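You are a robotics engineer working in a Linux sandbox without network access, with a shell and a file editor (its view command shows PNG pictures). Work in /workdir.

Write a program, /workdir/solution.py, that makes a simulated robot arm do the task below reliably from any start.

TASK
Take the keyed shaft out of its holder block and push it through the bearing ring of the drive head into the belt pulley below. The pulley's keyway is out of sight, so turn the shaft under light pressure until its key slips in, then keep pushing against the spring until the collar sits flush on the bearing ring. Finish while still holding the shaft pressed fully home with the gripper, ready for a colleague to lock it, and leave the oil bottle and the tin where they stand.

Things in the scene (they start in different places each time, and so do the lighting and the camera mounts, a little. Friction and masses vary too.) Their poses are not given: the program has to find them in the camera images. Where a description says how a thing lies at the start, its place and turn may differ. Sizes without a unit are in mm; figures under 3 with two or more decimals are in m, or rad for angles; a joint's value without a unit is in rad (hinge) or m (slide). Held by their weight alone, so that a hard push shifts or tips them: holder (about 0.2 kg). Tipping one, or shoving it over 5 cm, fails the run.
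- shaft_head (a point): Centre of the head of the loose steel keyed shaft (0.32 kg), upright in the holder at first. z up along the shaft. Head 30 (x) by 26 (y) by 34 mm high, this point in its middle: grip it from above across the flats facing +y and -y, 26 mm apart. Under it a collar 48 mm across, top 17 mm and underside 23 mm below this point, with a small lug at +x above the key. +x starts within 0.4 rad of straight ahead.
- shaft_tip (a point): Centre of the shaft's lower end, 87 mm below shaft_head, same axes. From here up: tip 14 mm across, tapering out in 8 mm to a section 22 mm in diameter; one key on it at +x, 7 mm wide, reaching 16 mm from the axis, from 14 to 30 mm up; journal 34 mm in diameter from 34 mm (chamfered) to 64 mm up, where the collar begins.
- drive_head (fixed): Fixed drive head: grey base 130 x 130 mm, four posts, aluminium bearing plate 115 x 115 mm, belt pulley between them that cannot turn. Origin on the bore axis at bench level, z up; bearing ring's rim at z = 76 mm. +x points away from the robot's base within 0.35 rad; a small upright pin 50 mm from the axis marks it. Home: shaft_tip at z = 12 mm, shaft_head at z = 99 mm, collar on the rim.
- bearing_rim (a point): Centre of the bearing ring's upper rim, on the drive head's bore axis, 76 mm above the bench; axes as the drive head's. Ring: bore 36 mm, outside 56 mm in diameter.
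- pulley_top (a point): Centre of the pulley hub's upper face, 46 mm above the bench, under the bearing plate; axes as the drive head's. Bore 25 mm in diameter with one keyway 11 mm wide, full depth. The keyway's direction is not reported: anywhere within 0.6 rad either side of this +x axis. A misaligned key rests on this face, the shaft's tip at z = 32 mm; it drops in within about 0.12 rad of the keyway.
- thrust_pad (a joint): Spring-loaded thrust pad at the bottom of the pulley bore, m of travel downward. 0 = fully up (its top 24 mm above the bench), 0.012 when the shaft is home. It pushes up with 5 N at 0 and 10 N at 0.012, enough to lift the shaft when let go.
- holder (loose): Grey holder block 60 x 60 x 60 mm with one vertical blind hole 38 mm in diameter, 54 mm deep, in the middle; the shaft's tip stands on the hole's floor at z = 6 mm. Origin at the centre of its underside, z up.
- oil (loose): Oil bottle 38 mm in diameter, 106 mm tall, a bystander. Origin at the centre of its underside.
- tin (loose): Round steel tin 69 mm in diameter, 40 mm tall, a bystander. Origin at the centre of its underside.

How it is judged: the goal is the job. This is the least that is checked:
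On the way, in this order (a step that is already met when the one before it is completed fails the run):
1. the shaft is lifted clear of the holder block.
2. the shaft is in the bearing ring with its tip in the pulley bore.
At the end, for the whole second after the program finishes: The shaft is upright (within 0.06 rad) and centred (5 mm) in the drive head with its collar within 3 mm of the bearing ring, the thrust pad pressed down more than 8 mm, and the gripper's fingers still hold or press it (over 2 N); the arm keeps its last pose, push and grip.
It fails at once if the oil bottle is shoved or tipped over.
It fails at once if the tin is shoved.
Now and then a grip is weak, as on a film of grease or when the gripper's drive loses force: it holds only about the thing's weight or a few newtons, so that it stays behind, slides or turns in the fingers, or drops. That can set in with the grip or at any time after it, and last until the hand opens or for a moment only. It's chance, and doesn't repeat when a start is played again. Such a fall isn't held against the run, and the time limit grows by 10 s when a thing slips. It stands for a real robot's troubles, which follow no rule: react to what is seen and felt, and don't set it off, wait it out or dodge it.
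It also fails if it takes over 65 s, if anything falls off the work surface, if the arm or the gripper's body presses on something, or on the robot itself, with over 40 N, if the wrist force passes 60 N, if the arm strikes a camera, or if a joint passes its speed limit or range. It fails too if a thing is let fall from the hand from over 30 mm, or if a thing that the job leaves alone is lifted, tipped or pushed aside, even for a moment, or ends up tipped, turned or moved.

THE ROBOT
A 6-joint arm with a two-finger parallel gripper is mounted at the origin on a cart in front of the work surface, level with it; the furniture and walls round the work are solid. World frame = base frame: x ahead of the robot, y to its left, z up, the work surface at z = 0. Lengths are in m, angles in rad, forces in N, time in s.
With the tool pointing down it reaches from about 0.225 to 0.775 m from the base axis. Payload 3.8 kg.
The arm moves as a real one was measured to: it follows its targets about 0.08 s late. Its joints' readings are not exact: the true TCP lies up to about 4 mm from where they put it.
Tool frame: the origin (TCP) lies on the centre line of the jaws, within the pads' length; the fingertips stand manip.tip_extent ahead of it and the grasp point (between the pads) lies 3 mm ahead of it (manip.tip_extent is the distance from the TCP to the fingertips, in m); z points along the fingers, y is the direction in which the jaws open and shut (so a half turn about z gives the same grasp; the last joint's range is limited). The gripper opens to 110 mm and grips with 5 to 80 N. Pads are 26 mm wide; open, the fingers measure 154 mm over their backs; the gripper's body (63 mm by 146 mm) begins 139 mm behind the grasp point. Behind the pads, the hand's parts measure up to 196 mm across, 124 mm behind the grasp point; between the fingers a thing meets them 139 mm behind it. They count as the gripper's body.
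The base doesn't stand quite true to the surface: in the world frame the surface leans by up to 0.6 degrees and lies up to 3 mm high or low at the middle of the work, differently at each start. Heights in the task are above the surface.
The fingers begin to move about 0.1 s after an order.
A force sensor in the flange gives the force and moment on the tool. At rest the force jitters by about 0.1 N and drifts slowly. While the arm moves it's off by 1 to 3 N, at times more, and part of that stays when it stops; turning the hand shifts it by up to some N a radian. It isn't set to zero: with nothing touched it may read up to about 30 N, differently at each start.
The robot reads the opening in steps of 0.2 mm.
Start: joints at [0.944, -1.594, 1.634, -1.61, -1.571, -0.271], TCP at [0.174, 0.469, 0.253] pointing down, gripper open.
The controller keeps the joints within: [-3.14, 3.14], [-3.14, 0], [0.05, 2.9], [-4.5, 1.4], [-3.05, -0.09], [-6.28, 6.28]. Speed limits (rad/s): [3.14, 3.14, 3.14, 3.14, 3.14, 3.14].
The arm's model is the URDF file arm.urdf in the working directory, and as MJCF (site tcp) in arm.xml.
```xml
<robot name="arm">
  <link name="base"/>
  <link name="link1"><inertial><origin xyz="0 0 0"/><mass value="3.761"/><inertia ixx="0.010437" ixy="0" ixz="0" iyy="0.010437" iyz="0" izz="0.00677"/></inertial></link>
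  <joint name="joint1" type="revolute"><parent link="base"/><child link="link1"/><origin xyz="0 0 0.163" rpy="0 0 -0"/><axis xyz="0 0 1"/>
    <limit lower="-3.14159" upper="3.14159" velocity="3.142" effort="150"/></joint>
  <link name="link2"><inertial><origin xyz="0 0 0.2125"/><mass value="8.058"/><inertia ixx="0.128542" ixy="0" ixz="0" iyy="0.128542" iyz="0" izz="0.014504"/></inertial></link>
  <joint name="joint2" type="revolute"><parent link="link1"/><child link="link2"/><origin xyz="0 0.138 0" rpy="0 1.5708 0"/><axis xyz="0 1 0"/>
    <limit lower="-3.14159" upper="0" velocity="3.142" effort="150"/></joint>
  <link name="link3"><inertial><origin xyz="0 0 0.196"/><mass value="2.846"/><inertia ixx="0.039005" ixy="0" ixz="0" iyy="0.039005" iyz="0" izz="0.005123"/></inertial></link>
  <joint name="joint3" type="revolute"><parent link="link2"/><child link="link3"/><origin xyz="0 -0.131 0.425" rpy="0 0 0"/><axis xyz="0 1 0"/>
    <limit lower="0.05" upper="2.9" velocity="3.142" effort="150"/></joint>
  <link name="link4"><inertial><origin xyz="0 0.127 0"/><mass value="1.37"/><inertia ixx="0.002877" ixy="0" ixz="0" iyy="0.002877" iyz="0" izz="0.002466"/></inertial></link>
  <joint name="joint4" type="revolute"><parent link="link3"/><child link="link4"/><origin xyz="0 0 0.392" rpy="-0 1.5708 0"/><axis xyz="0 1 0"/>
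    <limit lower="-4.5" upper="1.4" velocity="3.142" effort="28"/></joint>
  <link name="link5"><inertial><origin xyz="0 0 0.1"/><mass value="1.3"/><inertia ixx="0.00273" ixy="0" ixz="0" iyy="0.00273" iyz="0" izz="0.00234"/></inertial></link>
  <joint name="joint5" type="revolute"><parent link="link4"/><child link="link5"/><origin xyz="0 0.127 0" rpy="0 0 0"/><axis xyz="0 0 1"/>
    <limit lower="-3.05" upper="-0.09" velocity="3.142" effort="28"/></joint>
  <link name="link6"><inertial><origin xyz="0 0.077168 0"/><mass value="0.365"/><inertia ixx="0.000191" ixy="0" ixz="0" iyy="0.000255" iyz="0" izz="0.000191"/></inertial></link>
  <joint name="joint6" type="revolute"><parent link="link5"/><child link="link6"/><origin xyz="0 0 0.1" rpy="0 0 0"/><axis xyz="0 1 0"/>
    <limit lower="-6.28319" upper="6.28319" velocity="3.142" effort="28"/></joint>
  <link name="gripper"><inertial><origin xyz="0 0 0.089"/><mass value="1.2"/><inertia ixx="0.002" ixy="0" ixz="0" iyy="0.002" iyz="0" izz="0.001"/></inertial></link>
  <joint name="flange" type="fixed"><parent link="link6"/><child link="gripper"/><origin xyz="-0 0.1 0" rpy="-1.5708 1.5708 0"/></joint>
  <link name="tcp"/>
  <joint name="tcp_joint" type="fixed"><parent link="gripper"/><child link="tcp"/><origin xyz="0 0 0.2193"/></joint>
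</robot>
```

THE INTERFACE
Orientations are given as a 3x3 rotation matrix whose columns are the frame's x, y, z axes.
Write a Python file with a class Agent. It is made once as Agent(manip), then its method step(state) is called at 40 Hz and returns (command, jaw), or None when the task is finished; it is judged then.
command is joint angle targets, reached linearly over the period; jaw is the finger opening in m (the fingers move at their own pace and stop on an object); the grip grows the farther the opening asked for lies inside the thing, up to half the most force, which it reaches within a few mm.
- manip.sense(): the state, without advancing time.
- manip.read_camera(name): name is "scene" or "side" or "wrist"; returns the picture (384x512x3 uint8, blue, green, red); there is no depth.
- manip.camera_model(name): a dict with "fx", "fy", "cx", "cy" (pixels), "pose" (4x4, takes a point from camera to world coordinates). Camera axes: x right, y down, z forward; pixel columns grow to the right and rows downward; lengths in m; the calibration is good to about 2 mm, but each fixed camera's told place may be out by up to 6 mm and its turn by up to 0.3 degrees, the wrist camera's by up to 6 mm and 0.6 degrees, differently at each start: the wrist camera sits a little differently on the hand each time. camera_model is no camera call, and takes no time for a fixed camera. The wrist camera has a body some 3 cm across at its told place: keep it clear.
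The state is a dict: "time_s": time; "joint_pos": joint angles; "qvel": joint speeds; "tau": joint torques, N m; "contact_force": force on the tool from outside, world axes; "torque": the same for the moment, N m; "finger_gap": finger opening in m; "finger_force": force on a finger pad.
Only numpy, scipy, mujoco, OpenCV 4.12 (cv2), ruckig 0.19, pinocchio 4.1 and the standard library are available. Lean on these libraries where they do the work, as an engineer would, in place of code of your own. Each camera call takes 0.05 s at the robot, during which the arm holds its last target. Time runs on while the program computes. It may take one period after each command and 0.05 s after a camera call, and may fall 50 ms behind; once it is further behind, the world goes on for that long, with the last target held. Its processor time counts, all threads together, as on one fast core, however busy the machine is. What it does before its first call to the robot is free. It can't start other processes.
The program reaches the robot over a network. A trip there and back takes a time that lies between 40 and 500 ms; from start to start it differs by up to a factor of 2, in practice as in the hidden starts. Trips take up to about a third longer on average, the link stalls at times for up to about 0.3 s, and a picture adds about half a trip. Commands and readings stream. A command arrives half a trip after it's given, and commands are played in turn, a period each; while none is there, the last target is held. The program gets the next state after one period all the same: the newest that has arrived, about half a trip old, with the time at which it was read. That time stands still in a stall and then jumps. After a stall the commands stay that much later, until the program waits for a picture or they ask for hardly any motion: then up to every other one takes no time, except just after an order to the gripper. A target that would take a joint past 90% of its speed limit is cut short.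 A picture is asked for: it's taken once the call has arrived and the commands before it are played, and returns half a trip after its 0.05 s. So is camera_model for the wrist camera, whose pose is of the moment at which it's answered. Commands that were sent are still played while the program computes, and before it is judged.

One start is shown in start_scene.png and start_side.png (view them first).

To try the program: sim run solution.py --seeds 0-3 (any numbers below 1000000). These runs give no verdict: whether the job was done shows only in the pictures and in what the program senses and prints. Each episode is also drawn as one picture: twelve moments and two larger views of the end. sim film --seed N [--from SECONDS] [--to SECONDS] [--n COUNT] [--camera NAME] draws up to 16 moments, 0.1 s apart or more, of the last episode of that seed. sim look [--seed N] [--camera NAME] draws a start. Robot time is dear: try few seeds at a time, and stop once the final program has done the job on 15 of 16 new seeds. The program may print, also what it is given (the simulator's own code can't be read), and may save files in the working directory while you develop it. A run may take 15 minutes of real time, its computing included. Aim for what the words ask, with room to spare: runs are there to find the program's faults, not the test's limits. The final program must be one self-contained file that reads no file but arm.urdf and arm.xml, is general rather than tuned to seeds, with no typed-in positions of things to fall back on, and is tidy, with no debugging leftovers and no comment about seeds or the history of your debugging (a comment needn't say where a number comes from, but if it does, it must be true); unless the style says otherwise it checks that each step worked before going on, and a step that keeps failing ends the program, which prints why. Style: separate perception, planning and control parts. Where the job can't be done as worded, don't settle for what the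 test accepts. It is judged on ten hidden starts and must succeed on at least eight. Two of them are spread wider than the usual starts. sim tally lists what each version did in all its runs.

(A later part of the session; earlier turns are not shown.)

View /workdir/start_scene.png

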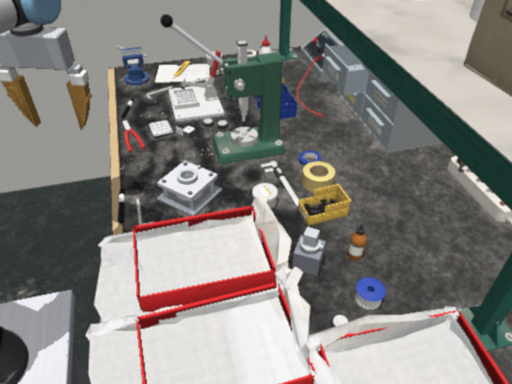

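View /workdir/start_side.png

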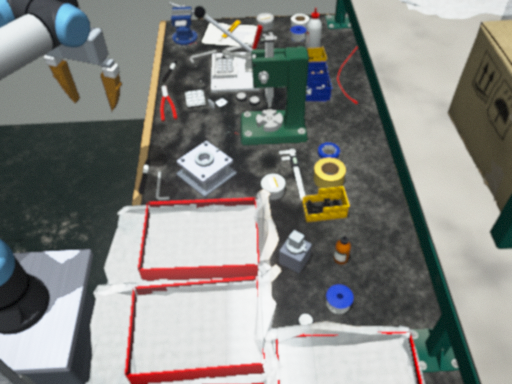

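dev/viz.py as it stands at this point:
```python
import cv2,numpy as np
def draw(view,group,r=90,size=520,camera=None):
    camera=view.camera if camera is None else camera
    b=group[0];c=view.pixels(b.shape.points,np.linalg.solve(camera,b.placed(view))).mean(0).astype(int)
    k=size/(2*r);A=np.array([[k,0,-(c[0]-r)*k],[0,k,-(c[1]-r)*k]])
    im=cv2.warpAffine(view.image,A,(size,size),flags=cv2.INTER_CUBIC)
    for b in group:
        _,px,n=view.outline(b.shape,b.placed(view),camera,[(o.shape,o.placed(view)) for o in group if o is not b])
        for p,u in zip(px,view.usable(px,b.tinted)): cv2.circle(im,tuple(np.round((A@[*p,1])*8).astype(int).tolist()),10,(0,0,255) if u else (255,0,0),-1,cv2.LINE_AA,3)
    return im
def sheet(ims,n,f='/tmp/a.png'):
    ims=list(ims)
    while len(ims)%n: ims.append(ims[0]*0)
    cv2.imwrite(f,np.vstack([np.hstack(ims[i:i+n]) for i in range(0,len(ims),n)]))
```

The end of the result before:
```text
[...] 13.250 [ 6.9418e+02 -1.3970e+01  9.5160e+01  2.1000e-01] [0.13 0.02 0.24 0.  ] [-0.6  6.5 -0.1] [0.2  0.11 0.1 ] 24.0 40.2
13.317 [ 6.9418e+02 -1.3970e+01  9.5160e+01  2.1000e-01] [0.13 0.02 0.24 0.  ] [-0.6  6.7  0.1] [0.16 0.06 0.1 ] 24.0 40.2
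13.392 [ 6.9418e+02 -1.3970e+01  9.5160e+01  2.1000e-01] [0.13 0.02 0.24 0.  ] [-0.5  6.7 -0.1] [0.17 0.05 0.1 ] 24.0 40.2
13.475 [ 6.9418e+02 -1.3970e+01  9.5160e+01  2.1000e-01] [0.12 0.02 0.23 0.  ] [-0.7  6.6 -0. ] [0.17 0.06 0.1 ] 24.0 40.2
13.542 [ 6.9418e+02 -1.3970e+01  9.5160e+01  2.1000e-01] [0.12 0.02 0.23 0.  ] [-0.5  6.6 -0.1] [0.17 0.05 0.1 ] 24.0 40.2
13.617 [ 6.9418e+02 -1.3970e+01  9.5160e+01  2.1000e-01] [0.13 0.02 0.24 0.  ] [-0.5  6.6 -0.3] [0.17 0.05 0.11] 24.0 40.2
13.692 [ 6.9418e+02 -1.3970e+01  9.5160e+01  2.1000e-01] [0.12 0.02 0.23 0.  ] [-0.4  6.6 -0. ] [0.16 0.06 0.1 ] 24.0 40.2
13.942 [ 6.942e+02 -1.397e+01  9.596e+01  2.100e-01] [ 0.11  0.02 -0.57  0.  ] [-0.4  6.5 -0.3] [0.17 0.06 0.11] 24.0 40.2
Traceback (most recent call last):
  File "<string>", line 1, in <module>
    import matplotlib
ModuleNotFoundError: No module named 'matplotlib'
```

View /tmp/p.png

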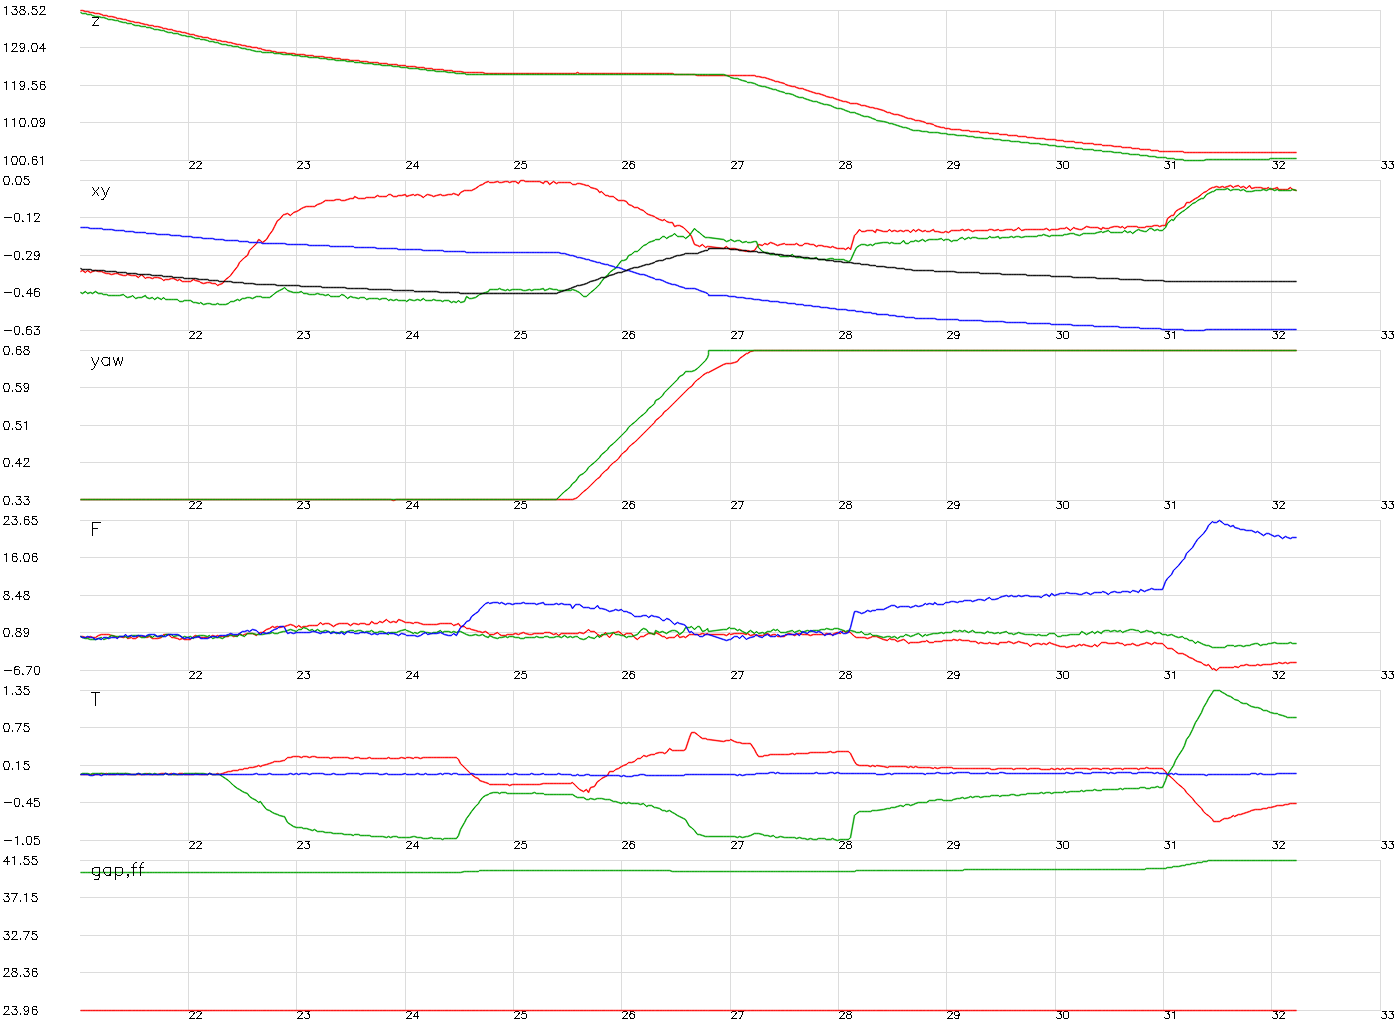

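```bash
cd /workdir; cat > dev/load.py <<'E'
import pickle,sys,glob,os,time
sys.path.insert(0,'dev')
from viz import *
np.set_printoptions(precision=4,suppress=True,linewidth=170)
def load(f,Arm,View):
    R=pickle.load(open(f,'rb'));arm=Arm(R['s0']);V=[]
    for n,im,st in R['pics']:
        m=R['models'][n]
        v=View(im,m,arm.pose_at(st['joint_pos']),R['mount']) if n=='wrist' else View(im,m,np.eye(4),m['pose']);v.st=st;v.name=n;V.append(v)
    return R,arm,V
E
cat > /tmp/t4.py <<'E'
exec(open('dev/perc.py').read()+open('dev/rest.py').read()+open('dev/load.py').read())
R,arm,V=load('data/r_0489.378.pkl',Arm,View)
s=Body(shaft_shape(2.5),frame((.693,-.014,.089),.206),[.02,.02,1e-4,.001,.001,.1]);h=Body(holder_shape(4),frame((.693,-.014,-.004),.206),[.02,.02,.01,.004,.004,.1])
fit_edges([(v,[s,h]) for v in V[5:7]]);print(s.pose[:3,3],h.pose[:3,3],s.support,h.support)
ims=[draw(v,[s],40) for v in V[5:8]]
g=Body(shaft_shape(2.5),frame((0,0,-.006)),[.002,.0005,1e-4,.002,.01,.01],True)
fit_edges([(V[8],[g])]);print(offset(np.eye(4),g.pose))
ims+=[draw(v,[g],55) for v in V[7:10]]
sheet(ims,3)
E
python /tmp/t4.py
```

View /tmp/a.png

```text
[ 0.6927 -0.0139  0.089 ] [ 0.6912 -0.0142 -0.0014] 0.6290782 0.9204936
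[-0.0013 -0.0001 -0.006  -0.     -0.0072 -0.0009]
```

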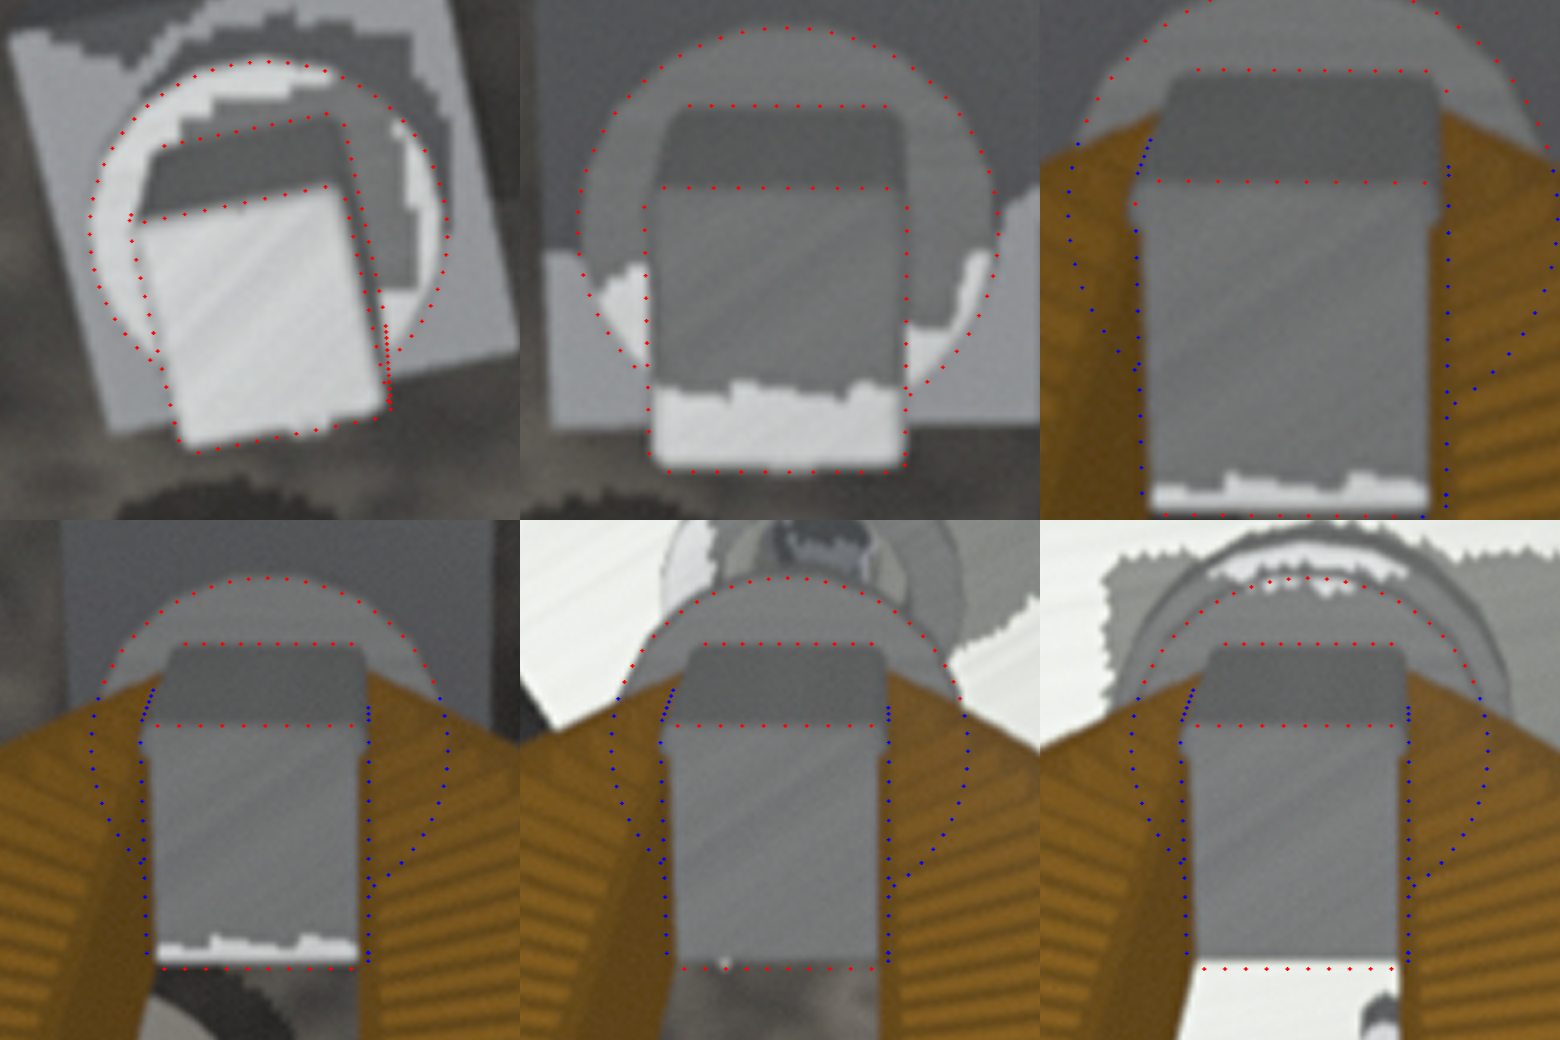

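```bash
cd /workdir; cat > /tmp/t5.py <<'E'
exec(open('dev/perc.py').read()+open('dev/rest.py').read()+open('dev/load.py').read())
R,arm,V=load('data/r_0489.378.pkl',Arm,View)
for b in (0,.2,.3,.4,.5,.6):
  for r in (24,23.8):
    sh=Shape(2.5).box(15-b,13-b,-17,17-b).rectangle(15,13,-17).cylinder(r,-23,-17)
    s=Body(sh,frame((.693,-.014,.089),.206),[.02,.02,.01,.004,.004,.1])
    fit_edges([(v,[s]) for v in V[5:7]])
    g=Body(sh,frame((0,0,-.006)),[.002,.0005,.01,.002,.01,.01],True)
    fit_edges([(V[8],[g])]);print(b,r,s.pose[:3,3],s.pose[:2,2],s.support,offset(np.eye(4),g.pose)*1e3,g.support)
E
python /tmp/t5.py
```

```text
0 24 [ 0.694  -0.014   0.0842] [ 0.0031 -0.0007] 0.7898672 [  0.2792  -0.1045 -11.2968  -0.0165  -2.3495  -0.8577] 0.6410691
0 23.8 [ 0.6935 -0.014   0.0857] [ 0.0029 -0.0002] 0.8210957 [  0.1612   0.0061 -11.0603   0.0268  -1.2669  -0.8028] 0.62444544
0.2 24 [ 0.6937 -0.014   0.0854] [ 0.0024 -0.0016] 0.7778843 [-0.275  -0.2239 -9.7338 -0.0699 -5.1053  0.3678] 0.7299661
0.2 23.8 [ 0.6933 -0.0141  0.0866] [ 0.0027 -0.0012] 0.7963475 [-0.367  -0.087  -9.612  -0.0333 -3.7472  0.1144] 0.62596416
0.3 24 [ 0.6936 -0.0141  0.0857] [ 0.0018 -0.0017] 0.75803244 [-0.4963 -0.2327 -9.0447 -0.0738 -6.437   0.5684] 0.75154847
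0.3 23.8 [ 0.6931 -0.0141  0.0871] [ 0.0024 -0.0014] 0.77455497 [-0.6724 -0.1269 -8.7272 -0.0484 -5.1708  0.4529] 0.71491385
0.4 24 [ 0.6936 -0.014   0.0856] [ 0.0013 -0.0015] 0.74182993 [-0.8194 -0.2412 -7.9723 -0.0398 -8.0035  0.7692] 0.7384632
0.4 23.8 [ 0.6929 -0.014   0.0878] [ 0.0015 -0.0015] 0.743744 [-1.029  -0.2308 -7.6801 -0.0467 -6.1421  0.9907] 0.7064358
0.5 24 [ 0.6938 -0.0141  0.0846] [ 0.0009 -0.0013] 0.71629995 [-1.0057 -0.2431 -7.3761 -0.0499 -8.9625  1.4246] 0.75932944
0.5 23.8 [ 0.6928 -0.014   0.088 ] [ 0.0009 -0.0013] 0.73385614 [-1.3499 -0.2514 -6.6213 -0.0441 -7.7587  1.3455] 0.7108033
0.6 24 [ 0.6939 -0.014   0.084 ] [ 0.0004 -0.0007] 0.6911761 [-1.1205 -0.2123 -6.9219 -0.048  -9.1067  1.5418] 0.7287725
0.6 23.8 [ 0.6931 -0.014   0.0868] [ 0.0008 -0.0006] 0.7035481 [-1.4149 -0.2413 -6.4181 -0.0536 -8.5233  1.6878] 0.6946255
```

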